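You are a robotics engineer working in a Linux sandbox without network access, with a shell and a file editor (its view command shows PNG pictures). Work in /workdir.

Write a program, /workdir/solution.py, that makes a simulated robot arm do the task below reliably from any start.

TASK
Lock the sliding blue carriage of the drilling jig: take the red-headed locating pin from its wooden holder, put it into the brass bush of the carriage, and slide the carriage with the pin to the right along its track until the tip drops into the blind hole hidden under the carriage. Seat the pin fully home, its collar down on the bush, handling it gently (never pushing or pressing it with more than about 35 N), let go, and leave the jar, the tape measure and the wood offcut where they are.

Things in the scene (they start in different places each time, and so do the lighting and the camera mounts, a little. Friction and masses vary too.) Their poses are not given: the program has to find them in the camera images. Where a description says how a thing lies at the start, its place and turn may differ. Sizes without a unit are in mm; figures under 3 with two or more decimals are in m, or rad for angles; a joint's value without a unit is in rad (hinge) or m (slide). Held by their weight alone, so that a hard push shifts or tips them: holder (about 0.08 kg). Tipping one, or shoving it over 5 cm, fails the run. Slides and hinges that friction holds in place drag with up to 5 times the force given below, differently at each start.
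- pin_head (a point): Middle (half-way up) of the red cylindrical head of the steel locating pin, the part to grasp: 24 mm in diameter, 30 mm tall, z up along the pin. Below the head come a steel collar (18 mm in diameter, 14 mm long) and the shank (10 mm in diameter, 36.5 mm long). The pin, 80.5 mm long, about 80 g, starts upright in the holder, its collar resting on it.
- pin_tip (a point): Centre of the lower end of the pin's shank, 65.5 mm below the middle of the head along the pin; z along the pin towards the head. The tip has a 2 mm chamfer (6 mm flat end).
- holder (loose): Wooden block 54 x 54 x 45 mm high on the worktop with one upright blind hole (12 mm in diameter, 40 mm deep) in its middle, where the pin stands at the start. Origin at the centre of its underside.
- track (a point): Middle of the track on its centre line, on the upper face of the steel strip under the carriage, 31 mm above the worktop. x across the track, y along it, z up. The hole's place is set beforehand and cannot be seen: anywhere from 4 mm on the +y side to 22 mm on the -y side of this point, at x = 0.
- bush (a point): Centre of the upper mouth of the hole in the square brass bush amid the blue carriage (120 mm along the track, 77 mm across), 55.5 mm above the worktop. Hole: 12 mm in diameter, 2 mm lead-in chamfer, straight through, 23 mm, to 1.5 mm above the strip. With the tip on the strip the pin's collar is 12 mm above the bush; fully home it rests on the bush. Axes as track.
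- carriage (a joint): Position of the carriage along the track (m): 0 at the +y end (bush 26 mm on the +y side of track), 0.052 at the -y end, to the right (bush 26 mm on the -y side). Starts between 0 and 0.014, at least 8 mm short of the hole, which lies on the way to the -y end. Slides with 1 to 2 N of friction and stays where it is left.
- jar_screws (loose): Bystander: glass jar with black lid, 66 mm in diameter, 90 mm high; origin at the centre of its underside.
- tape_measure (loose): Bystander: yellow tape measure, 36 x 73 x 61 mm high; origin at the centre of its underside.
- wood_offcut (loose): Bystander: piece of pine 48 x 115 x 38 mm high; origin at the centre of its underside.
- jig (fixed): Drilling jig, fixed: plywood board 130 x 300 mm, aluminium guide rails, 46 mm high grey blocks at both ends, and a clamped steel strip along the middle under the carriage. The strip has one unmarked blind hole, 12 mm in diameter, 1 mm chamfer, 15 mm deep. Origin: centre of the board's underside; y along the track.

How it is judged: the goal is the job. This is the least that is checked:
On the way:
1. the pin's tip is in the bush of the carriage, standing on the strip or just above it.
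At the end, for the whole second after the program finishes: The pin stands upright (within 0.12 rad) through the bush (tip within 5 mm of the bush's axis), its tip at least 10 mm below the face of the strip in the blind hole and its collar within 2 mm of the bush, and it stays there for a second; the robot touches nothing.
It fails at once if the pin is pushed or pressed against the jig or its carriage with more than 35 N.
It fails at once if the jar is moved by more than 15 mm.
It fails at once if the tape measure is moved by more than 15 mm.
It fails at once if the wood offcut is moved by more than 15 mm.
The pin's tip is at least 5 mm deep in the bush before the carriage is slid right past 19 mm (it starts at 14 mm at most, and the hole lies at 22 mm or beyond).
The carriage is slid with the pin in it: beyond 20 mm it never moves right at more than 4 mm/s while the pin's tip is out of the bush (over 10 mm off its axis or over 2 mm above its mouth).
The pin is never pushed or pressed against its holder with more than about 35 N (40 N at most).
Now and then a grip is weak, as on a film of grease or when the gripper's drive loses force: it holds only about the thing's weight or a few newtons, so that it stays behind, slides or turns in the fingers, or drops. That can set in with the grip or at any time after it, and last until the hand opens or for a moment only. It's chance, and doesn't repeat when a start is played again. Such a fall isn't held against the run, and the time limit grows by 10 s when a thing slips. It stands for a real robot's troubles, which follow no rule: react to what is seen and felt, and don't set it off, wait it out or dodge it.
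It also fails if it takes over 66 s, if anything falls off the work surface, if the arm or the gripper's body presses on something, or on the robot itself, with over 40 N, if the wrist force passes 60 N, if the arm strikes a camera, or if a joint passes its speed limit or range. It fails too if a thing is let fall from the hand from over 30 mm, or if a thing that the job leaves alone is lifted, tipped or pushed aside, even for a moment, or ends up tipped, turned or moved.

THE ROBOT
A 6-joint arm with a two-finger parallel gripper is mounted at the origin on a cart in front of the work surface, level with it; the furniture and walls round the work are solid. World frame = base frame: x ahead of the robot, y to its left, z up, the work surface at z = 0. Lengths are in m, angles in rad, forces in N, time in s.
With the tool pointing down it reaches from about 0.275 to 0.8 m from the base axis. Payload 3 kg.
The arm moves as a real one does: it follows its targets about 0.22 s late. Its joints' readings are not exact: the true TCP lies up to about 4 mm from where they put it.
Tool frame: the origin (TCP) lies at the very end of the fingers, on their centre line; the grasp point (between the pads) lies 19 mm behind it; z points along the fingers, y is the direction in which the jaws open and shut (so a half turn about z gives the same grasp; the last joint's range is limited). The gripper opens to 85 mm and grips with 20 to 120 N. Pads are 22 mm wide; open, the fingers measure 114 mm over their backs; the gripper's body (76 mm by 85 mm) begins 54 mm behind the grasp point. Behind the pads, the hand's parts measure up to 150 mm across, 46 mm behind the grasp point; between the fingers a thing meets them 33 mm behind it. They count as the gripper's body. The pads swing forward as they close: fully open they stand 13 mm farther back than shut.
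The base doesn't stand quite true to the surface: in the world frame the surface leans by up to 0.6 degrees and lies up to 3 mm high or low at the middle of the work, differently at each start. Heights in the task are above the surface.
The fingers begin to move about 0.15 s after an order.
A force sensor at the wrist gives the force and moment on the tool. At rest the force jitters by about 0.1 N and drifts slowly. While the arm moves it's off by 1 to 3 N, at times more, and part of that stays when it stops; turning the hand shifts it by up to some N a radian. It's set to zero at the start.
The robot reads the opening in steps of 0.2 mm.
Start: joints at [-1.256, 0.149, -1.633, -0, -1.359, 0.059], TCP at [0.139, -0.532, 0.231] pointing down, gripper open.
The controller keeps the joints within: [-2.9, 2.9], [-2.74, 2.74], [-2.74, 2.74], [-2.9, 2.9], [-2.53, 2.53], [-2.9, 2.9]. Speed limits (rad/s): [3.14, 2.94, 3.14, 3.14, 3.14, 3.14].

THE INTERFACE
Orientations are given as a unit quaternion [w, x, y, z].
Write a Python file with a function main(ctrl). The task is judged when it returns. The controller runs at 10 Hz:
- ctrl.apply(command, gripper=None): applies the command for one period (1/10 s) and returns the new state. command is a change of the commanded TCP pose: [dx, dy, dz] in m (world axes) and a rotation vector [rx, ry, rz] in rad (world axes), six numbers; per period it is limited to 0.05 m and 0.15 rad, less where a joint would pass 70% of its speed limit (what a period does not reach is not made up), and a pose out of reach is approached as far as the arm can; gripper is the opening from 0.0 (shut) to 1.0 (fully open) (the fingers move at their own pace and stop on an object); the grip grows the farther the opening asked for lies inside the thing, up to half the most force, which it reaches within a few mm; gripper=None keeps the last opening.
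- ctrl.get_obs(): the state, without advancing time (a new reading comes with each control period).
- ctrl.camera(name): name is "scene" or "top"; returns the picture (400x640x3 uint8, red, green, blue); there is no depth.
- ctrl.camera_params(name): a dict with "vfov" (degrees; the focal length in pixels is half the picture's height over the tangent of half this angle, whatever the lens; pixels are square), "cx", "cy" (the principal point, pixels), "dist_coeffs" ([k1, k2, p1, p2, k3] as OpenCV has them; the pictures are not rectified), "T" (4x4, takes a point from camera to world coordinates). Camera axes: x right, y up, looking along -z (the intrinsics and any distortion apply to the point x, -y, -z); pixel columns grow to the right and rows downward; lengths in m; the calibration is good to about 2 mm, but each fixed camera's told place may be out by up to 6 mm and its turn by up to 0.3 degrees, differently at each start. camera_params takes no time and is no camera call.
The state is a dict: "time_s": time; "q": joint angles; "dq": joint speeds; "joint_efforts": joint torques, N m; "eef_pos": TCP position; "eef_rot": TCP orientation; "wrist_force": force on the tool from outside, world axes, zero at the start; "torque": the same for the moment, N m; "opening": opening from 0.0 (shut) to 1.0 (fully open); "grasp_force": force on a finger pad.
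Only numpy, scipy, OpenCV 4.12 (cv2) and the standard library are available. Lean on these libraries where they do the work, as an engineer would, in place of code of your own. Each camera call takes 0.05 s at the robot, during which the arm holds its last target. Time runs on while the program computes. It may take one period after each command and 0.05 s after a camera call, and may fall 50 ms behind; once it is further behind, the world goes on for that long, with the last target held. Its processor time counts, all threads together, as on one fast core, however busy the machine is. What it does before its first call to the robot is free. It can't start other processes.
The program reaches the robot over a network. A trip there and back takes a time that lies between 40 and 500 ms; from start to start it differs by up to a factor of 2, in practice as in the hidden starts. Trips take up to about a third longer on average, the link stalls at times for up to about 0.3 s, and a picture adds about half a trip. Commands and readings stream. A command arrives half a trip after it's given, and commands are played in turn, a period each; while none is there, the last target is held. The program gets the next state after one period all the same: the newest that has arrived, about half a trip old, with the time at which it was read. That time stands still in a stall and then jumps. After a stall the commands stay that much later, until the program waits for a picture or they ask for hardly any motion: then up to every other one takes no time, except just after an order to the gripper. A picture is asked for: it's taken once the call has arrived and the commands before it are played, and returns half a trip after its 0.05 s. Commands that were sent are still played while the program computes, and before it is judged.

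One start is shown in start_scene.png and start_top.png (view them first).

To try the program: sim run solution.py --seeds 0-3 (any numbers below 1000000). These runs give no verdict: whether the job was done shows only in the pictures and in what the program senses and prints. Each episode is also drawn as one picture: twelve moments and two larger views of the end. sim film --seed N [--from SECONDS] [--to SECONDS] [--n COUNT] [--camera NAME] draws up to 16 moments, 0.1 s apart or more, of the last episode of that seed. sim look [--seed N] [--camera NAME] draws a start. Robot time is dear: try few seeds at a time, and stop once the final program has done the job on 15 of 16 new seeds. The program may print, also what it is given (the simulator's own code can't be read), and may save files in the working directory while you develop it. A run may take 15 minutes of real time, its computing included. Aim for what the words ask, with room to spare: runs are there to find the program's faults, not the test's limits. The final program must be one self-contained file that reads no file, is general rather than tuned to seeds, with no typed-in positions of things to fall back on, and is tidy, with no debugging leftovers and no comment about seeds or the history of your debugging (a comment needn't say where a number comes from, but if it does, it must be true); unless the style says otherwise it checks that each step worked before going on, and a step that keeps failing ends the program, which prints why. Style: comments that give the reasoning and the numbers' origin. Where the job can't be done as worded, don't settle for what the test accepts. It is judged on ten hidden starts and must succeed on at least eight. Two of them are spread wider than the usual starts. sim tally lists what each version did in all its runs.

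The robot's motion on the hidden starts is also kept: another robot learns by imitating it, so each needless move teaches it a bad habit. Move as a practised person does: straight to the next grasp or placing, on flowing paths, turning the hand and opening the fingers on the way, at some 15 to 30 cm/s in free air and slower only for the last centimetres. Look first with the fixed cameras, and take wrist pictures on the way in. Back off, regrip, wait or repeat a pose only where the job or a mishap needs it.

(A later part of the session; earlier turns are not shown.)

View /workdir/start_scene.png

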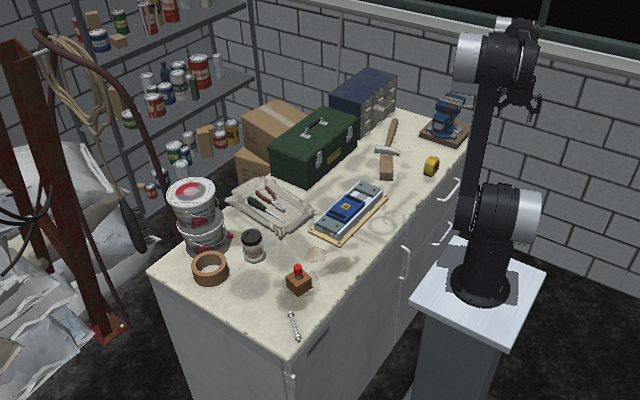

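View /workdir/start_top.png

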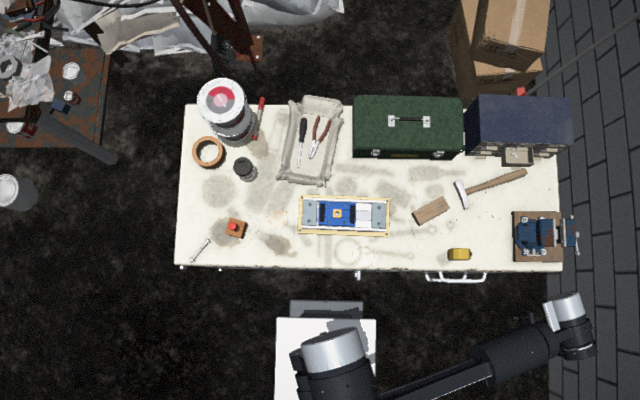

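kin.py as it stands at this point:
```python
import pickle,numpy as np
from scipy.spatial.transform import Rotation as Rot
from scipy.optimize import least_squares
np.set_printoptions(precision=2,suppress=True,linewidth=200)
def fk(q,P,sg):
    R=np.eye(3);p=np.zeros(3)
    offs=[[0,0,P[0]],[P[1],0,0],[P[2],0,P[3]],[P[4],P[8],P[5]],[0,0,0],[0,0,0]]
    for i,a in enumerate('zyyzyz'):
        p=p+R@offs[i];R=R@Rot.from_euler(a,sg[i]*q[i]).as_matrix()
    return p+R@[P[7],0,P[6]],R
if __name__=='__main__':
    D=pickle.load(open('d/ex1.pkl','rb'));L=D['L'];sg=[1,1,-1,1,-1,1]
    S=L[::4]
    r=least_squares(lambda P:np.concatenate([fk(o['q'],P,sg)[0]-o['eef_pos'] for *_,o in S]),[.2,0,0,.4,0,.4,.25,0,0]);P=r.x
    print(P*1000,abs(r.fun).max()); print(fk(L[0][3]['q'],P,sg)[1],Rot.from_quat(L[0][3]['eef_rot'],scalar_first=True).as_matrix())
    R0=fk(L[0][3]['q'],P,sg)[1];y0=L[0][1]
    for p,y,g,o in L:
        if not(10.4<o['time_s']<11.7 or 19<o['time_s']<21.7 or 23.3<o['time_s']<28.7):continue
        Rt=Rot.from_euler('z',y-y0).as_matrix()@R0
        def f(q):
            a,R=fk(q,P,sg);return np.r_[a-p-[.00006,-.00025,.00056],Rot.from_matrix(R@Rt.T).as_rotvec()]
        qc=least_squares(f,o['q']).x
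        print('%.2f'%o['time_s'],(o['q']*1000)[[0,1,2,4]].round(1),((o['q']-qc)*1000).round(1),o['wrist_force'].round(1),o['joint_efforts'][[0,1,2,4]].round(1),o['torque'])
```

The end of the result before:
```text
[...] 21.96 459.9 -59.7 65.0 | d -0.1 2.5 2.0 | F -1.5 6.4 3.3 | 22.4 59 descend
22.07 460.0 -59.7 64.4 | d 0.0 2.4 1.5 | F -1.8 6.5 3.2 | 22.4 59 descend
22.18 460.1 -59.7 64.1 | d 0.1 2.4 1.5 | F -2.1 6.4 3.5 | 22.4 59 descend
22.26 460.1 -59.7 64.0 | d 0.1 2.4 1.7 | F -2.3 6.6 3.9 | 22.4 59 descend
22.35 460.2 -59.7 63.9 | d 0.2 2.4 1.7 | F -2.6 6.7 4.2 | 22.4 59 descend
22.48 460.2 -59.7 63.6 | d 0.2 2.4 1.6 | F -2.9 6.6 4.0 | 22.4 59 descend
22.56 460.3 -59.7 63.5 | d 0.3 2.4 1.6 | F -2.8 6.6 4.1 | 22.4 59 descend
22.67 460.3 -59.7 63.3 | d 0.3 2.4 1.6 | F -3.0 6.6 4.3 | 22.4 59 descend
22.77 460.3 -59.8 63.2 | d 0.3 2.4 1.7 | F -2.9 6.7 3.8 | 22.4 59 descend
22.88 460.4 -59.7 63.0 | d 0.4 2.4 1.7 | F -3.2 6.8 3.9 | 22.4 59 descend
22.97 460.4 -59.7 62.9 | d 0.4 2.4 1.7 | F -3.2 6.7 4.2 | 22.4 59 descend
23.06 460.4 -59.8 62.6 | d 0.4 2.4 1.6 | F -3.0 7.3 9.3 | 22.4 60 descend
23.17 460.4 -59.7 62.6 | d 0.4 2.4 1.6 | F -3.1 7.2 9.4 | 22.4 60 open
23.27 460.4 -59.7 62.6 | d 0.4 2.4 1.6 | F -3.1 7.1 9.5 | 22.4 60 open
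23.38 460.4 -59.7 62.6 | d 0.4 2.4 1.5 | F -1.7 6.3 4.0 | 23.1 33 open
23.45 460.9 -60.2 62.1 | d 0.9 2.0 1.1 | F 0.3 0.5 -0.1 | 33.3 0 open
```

```bash
cd /workdir; cat > jt.py <<'E'
import sys,pickle,numpy as np
from kin import *
P=np.array([283.88,0,.06,376.82,0,504.23,319.48,0,-32.36])/1000;sg=[1,1,-1,1,-1,1]
D=pickle.load(open('d/r_%s.pkl'%sys.argv[1],'rb')); a,b=(float(x) for x in sys.argv[2:4]);L=D['L']
F=lambda v,p=1:' '.join('%5.*f'%(p,x) for x in v)
Rt=None;st=int(sys.argv[4]) if len(sys.argv)>4 else 1
for i,(c,g,o,n) in enumerate(L):
    if not a<=o['time_s']<=b or i%st: continue
    if Rt is None: Rt=fk(o['q'],P,sg)[1]
    def f(q):
        p,R=fk(q,P,sg);return np.r_[p-c-[.00006,-.00025,.00056],Rot.from_matrix(R@Rt.T).as_rotvec()]
    qc=least_squares(f,o['q']).x
    print('%.2f'%o['time_s'],'q',F(o['q'][[1,2]]*1000),'e',F((o['q']-qc)*1000),'|T',F(o['joint_efforts'][:5]),'|F',F(o['wrist_force']),'|M',F(o['torque'][:2],2))
E
python3 jt.py 79caa 15.3 23;python3 jt.py 79caa 15.3 41 20 | tail -9; echo; python3 jt.py 282db 16.6 24.5
```

```text
15.38 q 231.9 -1861.5 e  -0.1  -1.3   0.2   0.0  -1.5  -0.1 |T -11.7  -3.5   7.0  -3.8   2.2 |F  -0.1  -0.4  -0.8 |M -0.04 -0.04
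15.47 q 232.2 -1861.6 e  -0.1  -1.4   0.3   0.0  -1.6  -0.1 |T -11.7  -3.5   6.9  -3.7   2.2 |F  -0.2  -0.3  -0.9 |M -0.06 -0.03
15.57 q 232.6 -1861.8 e  -0.1  -1.4   0.3   0.0  -1.6  -0.1 |T -11.7  -3.4   7.0  -3.6   2.2 |F  -0.3  -0.4  -0.7 |M -0.06 -0.02
15.68 q 232.8 -1861.8 e  -0.1  -1.4   0.4   0.0  -1.7  -0.1 |T -11.7  -2.3   6.6  -3.6   2.4 |F  -0.4  -0.4   2.8 |M -0.06  0.11
15.78 q 232.9 -1861.9 e  -0.1  -1.6   0.4  -0.0  -1.8  -0.1 |T -11.6  -0.6   5.9  -3.5   2.8 |F  -1.2  -0.5   5.5 |M -0.11  0.28
15.88 q 233.1 -1861.8 e  -0.1  -1.5   0.6  -0.1  -1.7  -0.1 |T -11.7   0.6   5.5  -3.5   2.9 |F  -1.8  -0.7   8.6 |M -0.11  0.43
15.97 q 233.1 -1861.8 e   0.3  -1.4   0.7  -0.1  -1.7   0.3 |T -11.6   1.4   5.2  -3.5   3.1 |F  -2.2  -0.6  10.3 |M -0.12  0.51
16.08 q 233.2 -1861.7 e   1.0  -1.1   0.9  -0.1  -1.6   1.0 |T -11.7   2.0   5.0  -3.5   3.2 |F  -2.6  -0.9  12.0 |M -0.13  0.61
16.16 q 233.3 -1861.7 e   2.1   0.7  -4.6  -0.0   5.7   2.1 |T -12.1   2.1   4.8  -3.5   3.3 |F  -2.7  -0.7  12.3 |M -0.13  0.63
16.28 q 233.2 -1861.7 e   3.6   1.0  -4.1  -0.1   5.6   3.6 |T -13.9  -0.8   4.3  -3.5   3.3 |F  -3.0  -0.8  12.3 |M -0.14  0.66
16.36 q 233.2 -1861.7 e   5.0   1.4  -3.7  -0.0   5.6   5.2 |T -13.0 -12.5   3.9  -3.5   3.3 |F  -2.3  -0.1  12.2 |M  0.07  0.57
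16.48 q 233.2 -1861.7 e   5.3   0.3   2.6   0.1  -1.0   5.2 |T -13.7 -24.9   2.9  -3.5   2.9 |F  -1.5   2.8  11.9 |M  0.75  0.37
16.58 q 233.2 -1861.7 e   5.9   0.7   3.1   0.1  -0.5   5.5 |T -13.8 -29.2   2.0  -3.5   2.6 |F  -1.2   3.0  11.8 |M  0.75  0.24
16.68 q 233.2 -1861.7 e   6.3   1.1   3.5   0.1  -0.2   5.9 |T -13.9 -21.0   1.1  -3.5   2.5 |F  -0.9   3.4  11.8 |M  0.78  0.14
16.78 q 233.2 -1861.7 e   6.7   1.5   4.0   0.2   0.0   6.1 |T -15.2 -11.8   0.1  -3.4   2.3 |F  -0.6   6.0  11.8 |M  1.40  0.08
16.88 q 233.2 -1861.9 e   7.4   1.8   4.3   0.2   0.1   6.3 |T -16.4  -9.6   0.4  -3.5   2.4 |F   0.6   7.6  16.8 |M  1.83 -0.08
16.97 q 233.1 -1862.0 e   7.9   2.1   4.6   0.2   0.1   6.6 |T -16.7  -9.7  -1.0  -3.5   2.4 |F  -0.1   7.7  18.0 |M  1.91 -0.02
17.08 q 233.2 -1862.0 e   7.9   2.6   5.0   0.2   0.1   6.3 |T -16.7 -10.9  -2.3  -3.5   2.5 |F  -1.1   8.1  18.9 |M  1.98  0.24
17.18 q 233.1 -1862.2 e   8.1   3.0   5.1   0.2   0.2   6.4 |T -17.3 -12.5  -2.4  -3.4   2.5 |F  -0.4   9.1  23.8 |M  2.19  0.03
17.28 q 233.1 -1862.2 e   8.2   3.6   5.5   0.2   0.4   6.3 |T -17.3 -14.2  -3.5  -3.5   2.5 |F  -0.8   9.7  23.6 |M  2.30  0.21
17.38 q 233.1 -1862.3 e   8.3   4.2   5.7   0.3   0.7   6.4 |T -17.5 -16.3  -4.0  -3.5   2.5 |F  -1.7   9.6  23.7 |M  2.39  0.38
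17.48 q 233.1 -1862.5 e   8.5   4.8   5.8   0.3   1.0   6.4 |T -18.1 -18.6  -4.6  -3.5   2.4 |F  -0.9  10.4  28.3 |M  2.57  0.22
17.58 q 233.1 -1862.6 e   8.6   5.5   6.0   0.2   1.4   6.4 |T -18.1 -21.2  -5.4  -3.5   2.3 |F  -1.5  11.0  28.3 |M  2.67  0.36
17.68 q 233.1 -1862.5 e   8.8   6.2   6.3   0.3   1.9   6.5 |T -18.2 -23.6  -6.1  -3.4   2.2 |F  -2.9  11.1  28.4 |M  2.68  0.57
17.77 q 233.0 -1862.8 e   8.9   6.9   6.4   0.3   2.4   6.6 |T -18.7 -26.5  -6.1  -3.5   2.0 |F  -1.4  12.3  33.5 |M  3.00  0.28
17.88 q 233.0 -1862.8 e   8.9   7.7   6.6   0.3   2.8   6.4 |T -18.8 -29.9  -6.8  -3.5   1.8 |F  -2.2  12.4  33.5 |M  3.01  0.53
17.97 q 233.0 -1862.8 e   9.2   8.5   6.9   0.3   3.4   6.7 |T -18.8 -32.8  -7.3  -3.5   1.5 |F  -2.7  12.8  33.7 |M  3.10  0.61
18.07 q 232.6 -1863.3 e   9.1   9.0   6.8   0.3   3.9   6.5 |T -18.9 -31.0  -5.6  -3.4   1.2 |F  -2.1  12.3  32.9 |M  2.96  0.50
18.18 q 231.7 -1864.4 e   8.8   8.9   6.0   0.3   4.5   6.3 |T -18.3 -32.0  -4.4  -3.5   1.0 |F  -0.4  11.0  28.3 |M  2.78  0.06
18.27 q 231.2 -1864.9 e   9.1   9.2   5.7   0.2   5.0   6.6 |T -18.2 -33.4  -4.0  -3.5   0.7 |F  -0.3  10.5  26.6 |M  2.60  0.04
18.38 q 230.6 -1865.5 e   8.8   9.2   5.3   0.3   5.4   6.5 |T -17.9 -34.6  -3.3  -3.5   0.4 |F   0.8  10.4  24.5 |M  2.51 -0.09
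18.48 q 230.0 -1866.1 e   8.5   9.2   4.9   0.2   5.8   6.4 |T -17.6 -35.8  -2.5  -3.4   0.1 |F   0.8   9.3  22.0 |M  2.36 -0.19
18.57 q 229.6 -1866.6 e   8.6   9.2   4.7   0.3   6.0   6.5 |T -17.4 -36.7  -2.0  -3.5  -0.1 |F   0.9   9.3  20.6 |M  2.26 -0.26
18.68 q 229.1 -1867.1 e   8.5   9.2   4.5   0.2   6.2   6.6 |T -17.2 -37.6  -1.4  -3.5  -0.4 |F   1.3   8.9  18.7 |M  2.15 -0.27
18.78 q 228.7 -1867.7 e   8.2   9.2   4.3   0.2   6.3   6.4 |T -17.0 -38.3  -0.9  -3.5  -0.6 |F   1.3   8.8  17.5 |M  2.08 -0.33
18.88 q 228.2 -1868.1 e   8.2   9.2   4.2   0.2   6.3   6.4 |T -16.8 -38.9  -0.6  -3.5  -0.8 |F   1.8   8.6  16.2 |M  2.02 -0.37
18.98 q 227.8 -1868.6 e   8.1   9.1   4.1   0.2   6.3   6.4 |T -16.7 -39.3  -0.3  -3.4  -0.9 |F   1.9   8.0  15.2 |M  1.96 -0.38
19.07 q 227.6 -1868.9 e   8.3   9.1   4.1   0.2   6.3   6.7 |T -16.6 -39.5  -0.1  -3.5  -0.9 |F   1.6   7.8  14.7 |M  1.91 -0.40
19.18 q 227.2 -1869.4 e   8.0   9.0   4.0   0.2   6.2   6.4 |T -16.5 -39.8   0.1  -3.5  -1.0 |F   1.5   7.6  14.4 |M  1.84 -0.42
19.28 q 226.9 -1869.8 e   7.9   9.0   3.9   0.1   6.2   6.4 |T -16.4 -40.1   0.1  -3.5  -1.0 |F   1.7   7.5  13.7 |M  1.79 -0.46
19.38 q 226.6 -1870.1 e   8.0   9.0   4.0   0.2   6.1   6.5 |T -16.2 -40.2   0.2  -3.5  -1.0 |F   1.7   6.9  12.9 |M  1.69 -0.49
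19.48 q 226.3 -1870.5 e   7.9   9.0   3.9   0.2   6.1   6.5 |T -15.9 -40.5   0.4  -3.4  -1.0 |F   1.9   6.5  12.7 |M  1.59 -0.51
19.58 q 226.1 -1871.0 e   7.7   9.1   3.7   0.1   6.0   6.4 |T -15.6 -40.8   0.7  -3.5  -0.9 |F   2.4   6.2  12.1 |M  1.46 -0.50
19.68 q 225.9 -1871.6 e   7.5   9.2   3.5   0.1   6.0   6.4 |T -15.3 -41.7   1.4  -3.4  -0.9 |F   2.1   5.8   9.8 |M  1.30 -0.52
19.77 q 226.0 -1872.9 e   7.3   9.6   2.6   0.1   6.0   6.5 |T -14.0 -45.9   4.4  -3.5  -1.1 |F   3.5   3.1   2.3 |M  0.66 -0.83
19.88 q 225.1 -1874.1 e   5.0   8.0   1.6   0.1   5.2   4.6 |T -13.7 -48.1   5.0  -3.4  -2.0 |F   4.7   2.5  -4.3 |M  0.56 -1.21
19.98 q 224.1 -1875.0 e   3.2   6.2   1.1   0.1   4.0   3.0 |T -13.8 -48.6   5.6  -3.4  -1.9 |F   5.8   2.3  -4.5 |M  0.52 -1.39
20.07 q 223.9 -1875.3 e   1.8   5.1   1.2   0.1   2.8   1.8 |T -13.4 -48.5   5.2  -3.4  -1.8 |F   5.9   2.6  -4.3 |M  0.50 -1.37
20.18 q 223.9 -1875.4 e   1.0   4.3   1.4   0.1   1.5   1.0 |T -13.4 -46.5   4.5  -3.4  -1.4 |F   5.9   2.4  -2.5 |M  0.50 -1.37
20.28 q 223.8 -1875.5 e   0.5   3.4   1.8   0.1   0.3   0.6 |T -13.5 -43.0   3.9  -3.4  -0.9 |F   5.9   2.3  -1.4 |M  0.49 -1.41
20.38 q 223.8 -1875.6 e   0.4   2.6   2.0   0.0  -0.9   0.4 |T -13.5 -39.7   3.3  -3.4  -0.2 |F   6.4   2.2  -0.5 |M  0.48 -1.47
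20.47 q 223.8 -1875.7 e   0.3   1.7   2.3   0.0  -2.1   0.4 |T -13.5 -36.3   2.8  -3.4   0.3 |F   6.7   2.1   0.4 |M  0.46 -1.55
20.58 q 223.8 -1876.0 e   0.3   0.9   2.4   0.1  -2.6   0.3 |T -13.3 -31.8   3.0  -3.4   0.6 |F   5.2   2.3   2.4 |M  0.49 -1.16
20.68 q 223.8 -1876.4 e   0.3   0.0   2.3   0.1  -3.1   0.3 |T -13.5 -27.9   3.0  -3.4   0.8 |F   4.8   2.6   2.8 |M  0.58 -1.03
20.77 q 223.8 -1876.8 e   0.3  -0.8   2.3   0.1  -3.5   0.3 |T -13.4 -24.4   3.2  -3.5   1.0 |F   4.0   2.8   3.0 |M  0.62 -0.93
20.88 q 223.8 -1877.4 e   0.3  -1.5   2.0   0.1  -3.4   0.3 |T -13.6 -21.7   3.0  -3.4   1.1 |F   3.7   2.9   3.7 |M  0.64 -0.84
20.97 q 223.8 -1877.8 e   0.3  -1.8   1.7   0.1  -3.0   0.3 |T -13.9 -20.1   2.8  -3.3   1.1 |F   3.8   3.1   4.1 |M  0.72 -0.85
21.08 q 223.8 -1878.9 e   0.3  -2.1   0.8   0.2  -1.6   0.3 |T -14.1 -16.4   4.2  -3.3   0.8 |F   4.4   4.0   1.0 |M  0.95 -1.05
21.18 q 223.8 -1879.4 e   0.3  -2.7   0.6   0.2  -1.6   0.3 |T -14.1 -14.1   4.1  -3.4   0.9 |F   4.1   4.4   0.9 |M  1.03 -1.04
21.27 q 223.8 -1879.6 e   0.3  -3.0   0.5   0.1  -1.5   0.3 |T -14.0 -12.1   4.2  -3.3   0.9 |F   4.0   4.7   0.8 |M  1.04 -0.98
21.38 q 223.8 -1879.9 e   0.3  -3.2   0.3   0.1  -1.2   0.3 |T -14.1  -9.6   4.3  -3.3   1.0 |F   3.6   4.7   0.6 |M  1.05 -0.94
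21.48 q 223.8 -1880.1 e   0.3  -3.4   0.1   0.1  -0.9   0.3 |T -14.1  -7.7   4.4  -3.3   1.1 |F   3.5   4.7   0.7 |M  1.04 -0.89
21.57 q 223.8 -1880.4 e   0.3  -3.5  -0.1   0.2  -0.7   0.3 |T -14.1  -6.4   4.6  -3.4   1.1 |F   3.6   4.8   0.3 |M  1.04 -0.86
21.68 q 223.8 -1880.6 e   0.3  -3.7  -0.2   0.1  -0.5   0.3 |T -14.1  -5.3   4.7  -3.3   1.1 |F   3.3   4.6   0.3 |M  1.05 -0.85
21.78 q 223.8 -1880.7 e   0.3  -3.8  -0.3   0.2  -0.4   0.3 |T -14.1  -4.4   4.7  -3.4   1.2 |F   3.3   4.7   0.4 |M  1.03 -0.81
21.88 q 223.9 -1880.8 e   0.3  -3.8  -0.4   0.2  -0.2   0.3 |T -14.1  -3.6   4.7  -3.3   1.2 |F   3.1   4.6   0.6 |M  1.02 -0.79
21.98 q 223.8 -1880.8 e   0.3  -4.0  -0.4   0.1  -0.2   0.3 |T -14.1  -2.9   4.8  -3.3   1.2 |F   3.0   4.6   0.3 |M  1.01 -0.77
22.07 q 223.8 -1880.9 e   0.3  -4.0  -0.5   0.2  -0.1   0.3 |T -14.1  -2.6   4.9  -3.3   1.2 |F   3.0   4.5   0.3 |M  1.02 -0.77
22.15 q 223.8 -1881.0 e   0.3  -4.0  -0.5   0.2  -0.1   0.3 |T -14.1  -2.2   4.9  -3.4   1.2 |F   2.9   4.6   0.2 |M  0.99 -0.77
22.15 q 223.8 -1881.0 e   0.3  -4.0  -0.5   0.2  -0.2   0.3 |T -14.1  -2.2   4.9  -3.4   1.2 |F   2.9   4.6   0.2 |M  0.99 -0.77
22.38 q 223.8 -1881.0 e   0.3  -4.1  -0.6   0.2   0.1   0.3 |T -14.1  -1.6   4.8  -3.3   1.3 |F   2.9   4.5   0.3 |M  1.02 -0.75
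22.47 q 223.8 -1881.1 e   0.3  -4.1  -0.6   0.2   0.1   0.3 |T -14.1  -1.4   4.9  -3.3   1.3 |F   2.8   4.5   0.1 |M  1.00 -0.74
22.58 q 223.9 -1881.1 e   0.3  -4.1  -0.6   0.1   0.0   0.3 |T -14.1  -1.3   4.9  -3.3   1.3 |F   2.9   4.6   0.3 |M  1.01 -0.74
22.68 q 223.9 -1881.1 e   0.3  -4.1  -0.6   0.1  -0.0   0.3 |T -14.1  -1.2   4.9  -3.3   1.3 |F   3.0   4.5   0.2 |M  0.99 -0.73
22.77 q 223.8 -1881.1 e   0.3  -4.1  -0.6   0.2   0.0   0.3 |T -14.1  -1.0   4.9  -3.4   1.3 |F   2.8   4.5   0.4 |M  0.99 -0.72
22.88 q 223.8 -1881.2 e   0.3  -4.2  -0.6   0.1   0.1   0.3 |T -14.0  -0.8   4.9  -3.4   1.3 |F   2.9   4.5   0.2 |M  0.99 -0.74
22.98 q 223.8 -1881.2 e   0.3  -4.2  -0.6   0.1   0.1   0.3 |T -14.0  -0.7   4.9  -3.3   1.3 |F   2.9   4.5   0.3 |M  1.00 -0.72
22.98 q 223.8 -1881.2 e   0.5  -2.2   1.7  -0.2  -2.9   2.0 |T -14.0  -0.7   4.9  -3.3   1.3 |F   2.9   4.5   0.3 |M  1.00 -0.72
24.98 q 223.9 -1881.2 e   0.5  -2.2   1.7  -0.2  -2.9   2.0 |T -14.1  -0.4   4.9  -3.3   1.3 |F   2.9   4.4   0.3 |M  0.99 -0.70
26.92 q 223.9 -1881.2 e   0.5  -2.2   1.7  -0.2  -2.9   2.0 |T -14.1  -0.4   4.9  -3.4   1.3 |F   2.8   4.4   0.3 |M  0.99 -0.70
28.98 q 223.8 -1881.2 e   0.5  -2.3   1.7  -0.2  -2.9   2.0 |T -14.1  -0.4   4.9  -3.3   1.3 |F   2.7   4.5   0.2 |M  0.98 -0.71
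30.98 q 223.8 -1881.2 e   0.5  -2.3   1.7  -0.2  -2.9   2.0 |T -14.1  -0.3   4.9  -3.3   1.4 |F   2.7   4.3   0.3 |M  0.98 -0.71
32.98 q 223.8 -1881.2 e   0.5  -2.3   1.7  -0.2  -2.9   2.0 |T -14.0  -0.3   4.9  -3.3   1.3 |F   2.8   4.5   0.4 |M  0.98 -0.70
34.98 q 223.9 -1881.2 e   0.5  -2.2   1.7  -0.2  -2.9   2.0 |T -14.1  -0.3   4.9  -3.4   1.4 |F   2.8   4.4   0.3 |M  0.98 -0.72
36.98 q 223.8 -1881.2 e   0.5  -2.3   1.7  -0.2  -2.9   2.0 |T -14.0  -0.3   4.9  -3.4   1.3 |F   2.9   4.5   0.4 |M  0.98 -0.71
38.98 q 223.8 -1881.2 e   0.5  -2.3   1.7  -0.2  -2.9   1.9 |T -14.1  -0.3   4.9  -3.3   1.4 |F   2.8   4.4   0.3 |M  0.98 -0.72

16.67 q  78.2 -2046.4 e  -0.1  -1.4   0.4   0.0  -1.8  -0.1 |T   2.1   1.4   6.7  -1.8   2.2 |F  -0.2  -0.2  -0.7 |M  0.00 -0.01
16.77 q  78.6 -2046.5 e  -0.1  -1.4   0.5  -0.0  -1.8  -0.1 |T   1.9   1.8   6.4  -1.6   2.3 |F  -0.5  -0.3   1.4 |M -0.03  0.09
16.85 q  78.7 -2046.5 e  -0.1  -1.7   0.6  -0.0  -2.3  -0.1 |T   1.8   3.1   6.0  -1.4   2.5 |F  -0.9  -0.4   3.3 |M -0.04  0.16
16.97 q  78.9 -2046.5 e  -0.1  -1.6   0.7  -0.0  -2.2  -0.1 |T   1.5   4.5   5.4  -1.2   2.8 |F  -1.7  -0.5   7.5 |M -0.07  0.35
17.07 q  79.0 -2046.4 e  -0.1  -1.6   0.8  -0.1  -2.1  -0.1 |T   1.5   5.7   5.0  -1.3   3.0 |F  -2.2  -0.5  10.6 |M -0.12  0.48
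17.17 q  79.1 -2046.4 e   0.3  -1.5   0.7  -0.1  -2.0   0.3 |T   1.5   6.5   4.7  -1.3   3.2 |F  -2.5  -0.6  12.8 |M -0.11  0.57
17.27 q  79.2 -2046.4 e   1.2  -1.6   0.6  -0.1  -1.9   1.2 |T   1.5   7.0   4.6  -1.2   3.3 |F  -2.7  -0.7  14.0 |M -0.14  0.63
17.38 q  79.2 -2046.4 e   2.5  -1.8   0.4  -0.1  -1.8   2.5 |T   0.8   7.4   4.5  -1.3   3.3 |F  -2.8  -0.8  15.1 |M -0.14  0.67
17.47 q  79.3 -2046.4 e   4.2  -2.0   0.1  -0.1  -1.8   4.2 |T  -0.5   7.7   4.6  -1.3   3.4 |F  -3.1  -0.7  15.8 |M -0.14  0.69
17.57 q  79.3 -2046.4 e   6.1  -2.2  -0.2  -0.1  -1.7   6.1 |T  -3.2   8.1   5.1  -1.2   3.3 |F  -3.1  -0.7  16.8 |M -0.12  0.68
17.68 q  79.4 -2046.4 e   7.8  -7.5 -12.4  -0.1   5.1   7.9 |T  -6.8   8.7   5.6  -1.2   3.3 |F  -3.0  -0.8  18.3 |M -0.14  0.69
17.77 q  79.5 -2046.3 e   9.7  -7.6 -12.7  -0.1   5.3   8.2 |T -10.8   9.4   6.7  -1.3   3.3 |F  -2.7  -0.5  19.8 |M -0.11  0.68
17.87 q  79.5 -2046.3 e  11.5  -7.7 -13.1  -0.1   5.6   8.5 |T -14.7  10.1  13.0  -1.2   3.2 |F  -2.9  -0.4  21.3 |M -0.09  0.65
17.97 q  79.6 -2046.3 e  12.3  -2.6  -1.6   0.0  -0.3   8.7 |T -13.2  10.8  18.9  -1.2   3.0 |F  -1.7   2.6  22.8 |M  0.72  0.43
18.07 q  79.7 -2046.1 e  12.8  -2.5  -1.8   0.1   0.3   8.6 |T -14.2  10.5  20.4  -1.2   2.7 |F  -2.5   4.0  19.8 |M  1.01  0.57
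18.17 q  79.9 -2045.9 e  13.5  -2.5  -2.0   0.2   0.6   8.8 |T -16.1  10.6  17.0  -1.2   2.6 |F  -0.4   8.1  23.0 |M  1.99  0.13
18.27 q  80.0 -2045.9 e  14.2  -2.5  -2.5   0.3   1.1   8.8 |T -17.5  11.2  13.3  -1.3   2.5 |F   1.2  11.0  22.5 |M  2.60 -0.19
18.37 q  80.0 -2045.8 e  14.6  -2.6  -2.9   0.2   1.5   8.8 |T -17.6  11.7  12.1  -1.2   2.3 |F   1.8  10.9  22.3 |M  2.57 -0.38
18.46 q  79.9 -2045.9 e  14.7  -1.5  -8.9   0.2   8.7   8.9 |T -17.6  12.1  12.2  -1.3   1.9 |F   2.1  10.7  21.9 |M  2.50 -0.42
18.56 q  80.0 -2045.8 e  14.7  -1.6  -9.3   0.3   9.3   8.9 |T -17.5  12.3  12.8  -1.2   1.6 |F   2.4  10.9  21.6 |M  2.55 -0.48
18.67 q  79.9 -2045.9 e  14.6  -1.8  -9.7   0.2   9.8   8.7 |T -17.6  -0.4  13.8  -1.2   1.4 |F   3.4  11.2  21.0 |M  2.56 -0.76
18.77 q  80.0 -2045.8 e  14.5  -3.1  -4.7   0.2   3.4   8.5 |T -17.7  -9.7  15.0  -1.2   1.2 |F   4.7  10.9  20.1 |M  2.54 -1.03
18.87 q  80.0 -2045.8 e  14.6  -3.6  -5.4   0.3   3.8   8.6 |T -17.7 -12.0  15.9  -1.1   1.1 |F   5.6  10.9  19.9 |M  2.53 -1.29
18.97 q  79.9 -2045.8 e  14.6  -4.1  -6.2   0.3   4.3   8.6 |T -17.7   0.1  17.0  -1.2   0.5 |F   5.7  11.2  20.0 |M  2.56 -1.25
19.07 q  79.9 -2045.8 e  14.7  -4.7  -7.1   0.2   4.8   8.6 |T -17.7  10.3  18.3  -1.2   0.4 |F   6.5  10.5  19.2 |M  2.49 -1.40
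19.17 q  80.2 -2045.5 e  14.5  -5.1  -7.6   0.3   5.0   8.6 |T -17.4  11.8  18.4  -1.2   0.2 |F   5.9  10.3  16.8 |M  2.45 -1.31
19.27 q  81.2 -2044.4 e  14.5  -4.7  -7.3   0.3   5.0   8.6 |T -17.5  10.5  17.3  -1.2   0.1 |F   2.7  10.7  20.9 |M  2.52 -0.67
19.37 q  82.0 -2043.7 e  14.5  -4.1  -7.0   0.3   5.2   8.7 |T -17.5  11.1  17.7  -1.3  -0.1 |F   1.3  10.8  22.0 |M  2.58 -0.33
19.47 q  82.6 -2043.1 e  14.6  -3.6  -6.9   0.2   5.5   8.7 |T -17.5  11.4  18.1  -1.3  -0.2 |F   0.3  11.0  22.7 |M  2.58 -0.08
19.57 q  83.2 -2042.5 e  14.4  -3.1  -6.8   0.2   5.8   8.6 |T -17.4  11.0  18.5  -1.2  -0.3 |F  -0.4  10.9  23.0 |M  2.54  0.13
19.67 q  83.6 -2042.1 e  14.5  -2.9  -6.9   0.2   6.2   8.7 |T -17.2  10.7  19.0  -1.2  -0.5 |F  -0.7  10.6  22.4 |M  2.44  0.18
19.75 q  83.9 -2041.8 e  14.7  -2.7  -7.1   0.2   6.5   9.0 |T -17.0  10.3  19.5  -1.2  -0.6 |F  -0.4  10.2  21.3 |M  2.38  0.14
19.85 q  84.2 -2041.5 e  14.6  -2.5  -7.3   0.2   6.9   9.1 |T -16.8   9.6  20.1  -1.3  -0.8 |F   0.4   9.2  18.9 |M  2.21 -0.01
19.98 q  84.7 -2041.3 e  14.0  -2.4  -7.6   0.2   7.1   8.6 |T -16.5   8.2  21.2  -1.2  -1.1 |F   1.3   8.8  15.0 |M  1.99 -0.31
20.07 q  85.3 -2041.4 e  14.0  -2.1  -8.1   0.1   7.2   8.7 |T -15.7   5.6  22.2  -1.2  -1.3 |F   2.7   5.9   2.9 |M  1.27 -0.64
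20.17 q  86.0 -2041.3 e  11.9  -2.1  -7.7   0.1   6.4   6.9 |T -15.4   3.7  23.4  -1.2  -1.5 |F   5.1   6.1   4.2 |M  1.38 -1.18
20.27 q  86.2 -2041.3 e  10.0  -2.6  -7.4   0.1   5.4   5.0 |T -15.5   5.1  24.5  -1.2  -1.5 |F   6.6   6.0   5.3 |M  1.40 -1.51
20.37 q  86.7 -2040.8 e   8.5  -2.9  -6.6   0.1   4.4   3.6 |T -15.1   4.4  23.2  -1.3  -1.4 |F   5.3   6.2   4.0 |M  1.38 -1.28
20.47 q  87.1 -2040.5 e   7.6  -3.2  -6.0   0.1   3.3   2.8 |T -15.1   5.1  22.7  -1.2  -1.0 |F   5.4   6.1   5.1 |M  1.38 -1.25
20.56 q  87.6 -2040.5 e   7.3  -3.6  -5.6   0.1   2.0   2.5 |T -15.2   5.3  22.1  -1.2  -0.7 |F   6.4   6.3   5.2 |M  1.38 -1.43
20.68 q  88.4 -2040.4 e   7.1  -3.8  -5.1   0.1   0.8   2.3 |T -15.3   5.7  21.2  -1.3   0.0 |F   7.1   6.2   5.8 |M  1.39 -1.62
20.76 q  88.9 -2040.4 e   7.1  -4.3  -4.8   0.1  -0.5   2.2 |T -15.4   6.1  20.6  -1.2   0.4 |F   7.4   6.1   6.2 |M  1.39 -1.72
20.88 q  89.9 -2040.4 e   7.0  -4.3  -4.6   0.1  -0.8   2.2 |T -15.2   5.1  19.6  -1.2   0.5 |F   6.0   6.3   5.4 |M  1.35 -1.33
20.98 q  90.9 -2040.4 e   7.0  -4.3  -4.2   0.1  -1.2   2.2 |T -15.1   4.9  18.8  -1.3   0.6 |F   5.4   6.1   4.5 |M  1.30 -1.18
21.07 q  91.9 -2040.5 e   6.9  -4.3  -3.9   0.1  -1.6   2.2 |T -15.0   4.5  18.2  -1.2   0.8 |F   4.8   5.7   4.0 |M  1.28 -1.08
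21.18 q  93.1 -2040.5 e   6.8  -4.0  -3.5   0.1  -1.9   2.2 |T -14.8   4.1  17.3  -1.2   1.0 |F   4.4   5.5   3.9 |M  1.24 -0.94
21.26 q  94.0 -2040.5 e   6.9  -4.1  -3.1   0.1  -2.4   2.2 |T -14.8   3.9  16.6  -1.3   1.2 |F   3.7   5.5   3.7 |M  1.20 -0.84
21.38 q  95.2 -2040.5 e   6.8  -4.5  -2.5   0.1  -3.4   2.2 |T -14.6   3.6  15.5  -1.2   1.4 |F   3.0   5.0   3.5 |M  1.16 -0.70
21.47 q  96.1 -2040.5 e   6.8  -6.8  -1.3   0.1  -6.9   2.2 |T -14.5   3.4  14.7  -1.3   1.5 |F   2.7   5.3   3.2 |M  1.13 -0.59
21.57 q  97.2 -2040.5 e   6.7  -8.1  -0.4   0.1  -9.2   2.1 |T -14.5   3.6  13.5  -1.3   1.8 |F   1.9   4.9   3.0 |M  1.10 -0.43
21.67 q  98.8 -2040.5 e   6.7  -7.8  -0.0   0.2  -9.2   2.1 |T -14.3   4.0  11.6  -1.2   2.1 |F   0.8   4.8   2.7 |M  1.06 -0.21
21.77 q 101.3 -2040.6 e   6.2  -5.9   0.2   0.2  -7.3   2.1 |T -14.6   3.1  10.2  -1.1   2.3 |F   0.1   6.1   3.2 |M  1.27 -0.01
21.86 q 103.3 -2040.6 e   5.8  -4.4   0.4   0.2  -6.0   2.1 |T -14.6   2.0   8.8  -1.2   2.6 |F  -0.4   6.2   3.2 |M  1.31  0.16
21.96 q 105.1 -2040.6 e   5.7  -2.6   0.3   0.2  -4.3   2.1 |T -14.9   1.6   7.5  -1.1   2.8 |F  -1.5   6.4   3.3 |M  1.37  0.27
22.07 q 106.4 -2040.6 e   5.7  -1.4   0.4   0.1  -3.0   2.1 |T -14.9   1.8   6.7  -1.2   3.0 |F  -1.8   6.5   3.2 |M  1.38  0.37
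22.18 q 107.1 -2040.6 e   5.7  -1.3   0.6   0.2  -3.1   2.1 |T -14.9   1.7   6.3  -1.2   3.1 |F  -2.1   6.4   3.5 |M  1.40  0.44
22.26 q 107.4 -2040.6 e   5.7  -1.5   0.8   0.2  -3.5   2.1 |T -14.9   1.9   6.0  -1.2   3.1 |F  -2.3   6.6   3.9 |M  1.40  0.48
22.35 q 107.6 -2040.6 e   5.7  -1.5   0.9   0.2  -3.6   2.1 |T -14.9   2.3   5.8  -1.2   3.3 |F  -2.6   6.7   4.2 |M  1.40  0.52
22.48 q 108.1 -2040.6 e   5.7  -1.2   0.9   0.2  -3.3   2.1 |T -14.9   2.2   5.3  -1.1   3.4 |F  -2.9   6.6   4.0 |M  1.41  0.56
22.56 q 108.5 -2040.6 e   5.7  -1.2   1.1   0.2  -3.4   2.2 |T -14.9   2.0   5.0  -1.2   3.4 |F  -2.8   6.6   4.1 |M  1.42  0.59
22.67 q 108.9 -2040.6 e   5.7  -1.1   1.2   0.2  -3.4   2.1 |T -14.9   2.0   4.7  -1.2   3.5 |F  -3.0   6.6   4.3 |M  1.42  0.63
22.77 q 109.1 -2040.6 e   5.7  -1.2   1.3   0.2  -3.5   2.1 |T -14.9   2.1   4.5  -1.2   3.5 |F  -2.9   6.7   3.8 |M  1.43  0.66
22.88 q 109.4 -2040.6 e   5.7  -1.0   1.3   0.2  -3.5   2.1 |T -14.9   2.0   4.2  -1.2   3.6 |F  -3.2   6.8   3.9 |M  1.43  0.68
22.97 q 109.7 -2040.6 e   5.7  -1.0   1.4   0.2  -3.5   2.2 |T -14.9   1.9   3.9  -1.2   3.6 |F  -3.2   6.7   4.2 |M  1.45  0.71
23.06 q 109.9 -2041.0 e   5.7  -1.1   1.1   0.2  -3.0   2.1 |T -14.9   3.1   5.2  -1.1   3.3 |F  -3.0   7.3   9.3 |M  1.53  0.65
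23.17 q 109.9 -2041.0 e   5.7  -1.1   1.1   0.2  -3.0   2.1 |T -14.9   4.3   4.7  -1.1   3.6 |F  -3.1   7.2   9.4 |M  1.53  0.67
23.27 q 109.8 -2041.1 e   5.7  -1.1   1.0   0.2  -3.0   2.1 |T -14.9   5.4   4.5  -1.1   3.7 |F  -3.1   7.1   9.5 |M  1.53  0.68
23.38 q 109.9 -2041.1 e   5.7  -1.1   1.0   0.2  -2.9   2.1 |T -14.9   6.1   4.4  -1.2   3.8 |F  -1.7   6.3   4.0 |M  1.37  0.48
23.45 q 110.5 -2041.6 e   4.9  -0.5   0.5  -0.0   0.3   1.2 |T -12.6   1.1   6.1  -1.0   1.8 |F   0.3   0.5  -0.1 |M  0.01 -0.02
23.57 q 111.2 -2042.1 e   2.6   1.1  -0.3  -0.0   2.0   0.5 |T -11.9   0.3   6.3  -0.8   1.9 |F  -0.0   0.1  -0.4 |M  0.00 -0.01
23.68 q 111.3 -2042.2 e   1.1   6.2  -2.2  -0.0   8.8   0.1 |T -11.7   0.6   6.1  -0.6   2.0 |F  -0.1   0.1  -0.1 |M  0.00 -0.00
23.75 q 111.3 -2042.2 e   0.5  17.3  -6.5  -0.0  24.3  -0.1 |T -11.8  -0.6   6.3  -0.5   1.8 |F   0.0   0.1  -0.2 |M -0.01 -0.00
23.88 q 111.3 -2042.2 e  -0.2  34.2 -13.7  -0.1  48.4  -0.2 |T -11.8 -17.7   9.0  -0.1  -0.2 |F  -0.2   0.2  -0.0 |M -0.00  0.00
23.97 q 111.2 -2042.2 e  -0.4  53.9 -23.7  -0.1  76.7  -0.3 |T -11.8 -52.4  15.5   0.0  -3.6 |F   0.5   0.1  -0.3 |M  0.00 -0.04
24.05 q 107.0 -2042.2 e  -0.4  68.3 -34.6  -0.1  94.3  -0.3 |T -11.6 -60.7  27.2   0.2  -2.8 |F   1.0   0.5  -0.5 |M  0.00 -0.02
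24.18 q  87.8 -2037.3 e  -0.4  63.4 -39.3  -0.1  91.8  -0.4 |T -11.7 -53.5  33.1   0.5  -2.9 |F  -0.0   0.1  -0.7 |M  0.01  0.02
24.27 q  67.7 -2025.6 e  -0.5  52.0 -34.1  -0.1  81.2  -0.4 |T -11.6 -47.2  29.5   0.7  -2.9 |F   0.0   0.8  -0.0 |M -0.00 -0.02
24.36 q  51.5 -2015.7 e  -0.4  39.6 -27.1  -0.2  65.2  -0.4 |T -11.5 -43.2  28.9   0.9  -2.6 |F   0.5  -0.7  -0.6 |M -0.01 -0.00
24.48 q  32.8 -2004.0 e  -0.5  21.5 -15.9  -0.2  37.9  -0.5 |T -11.4 -39.3  28.7   1.1  -2.2 |F  -0.8  -0.0   0.1 |M -0.00  0.01
```

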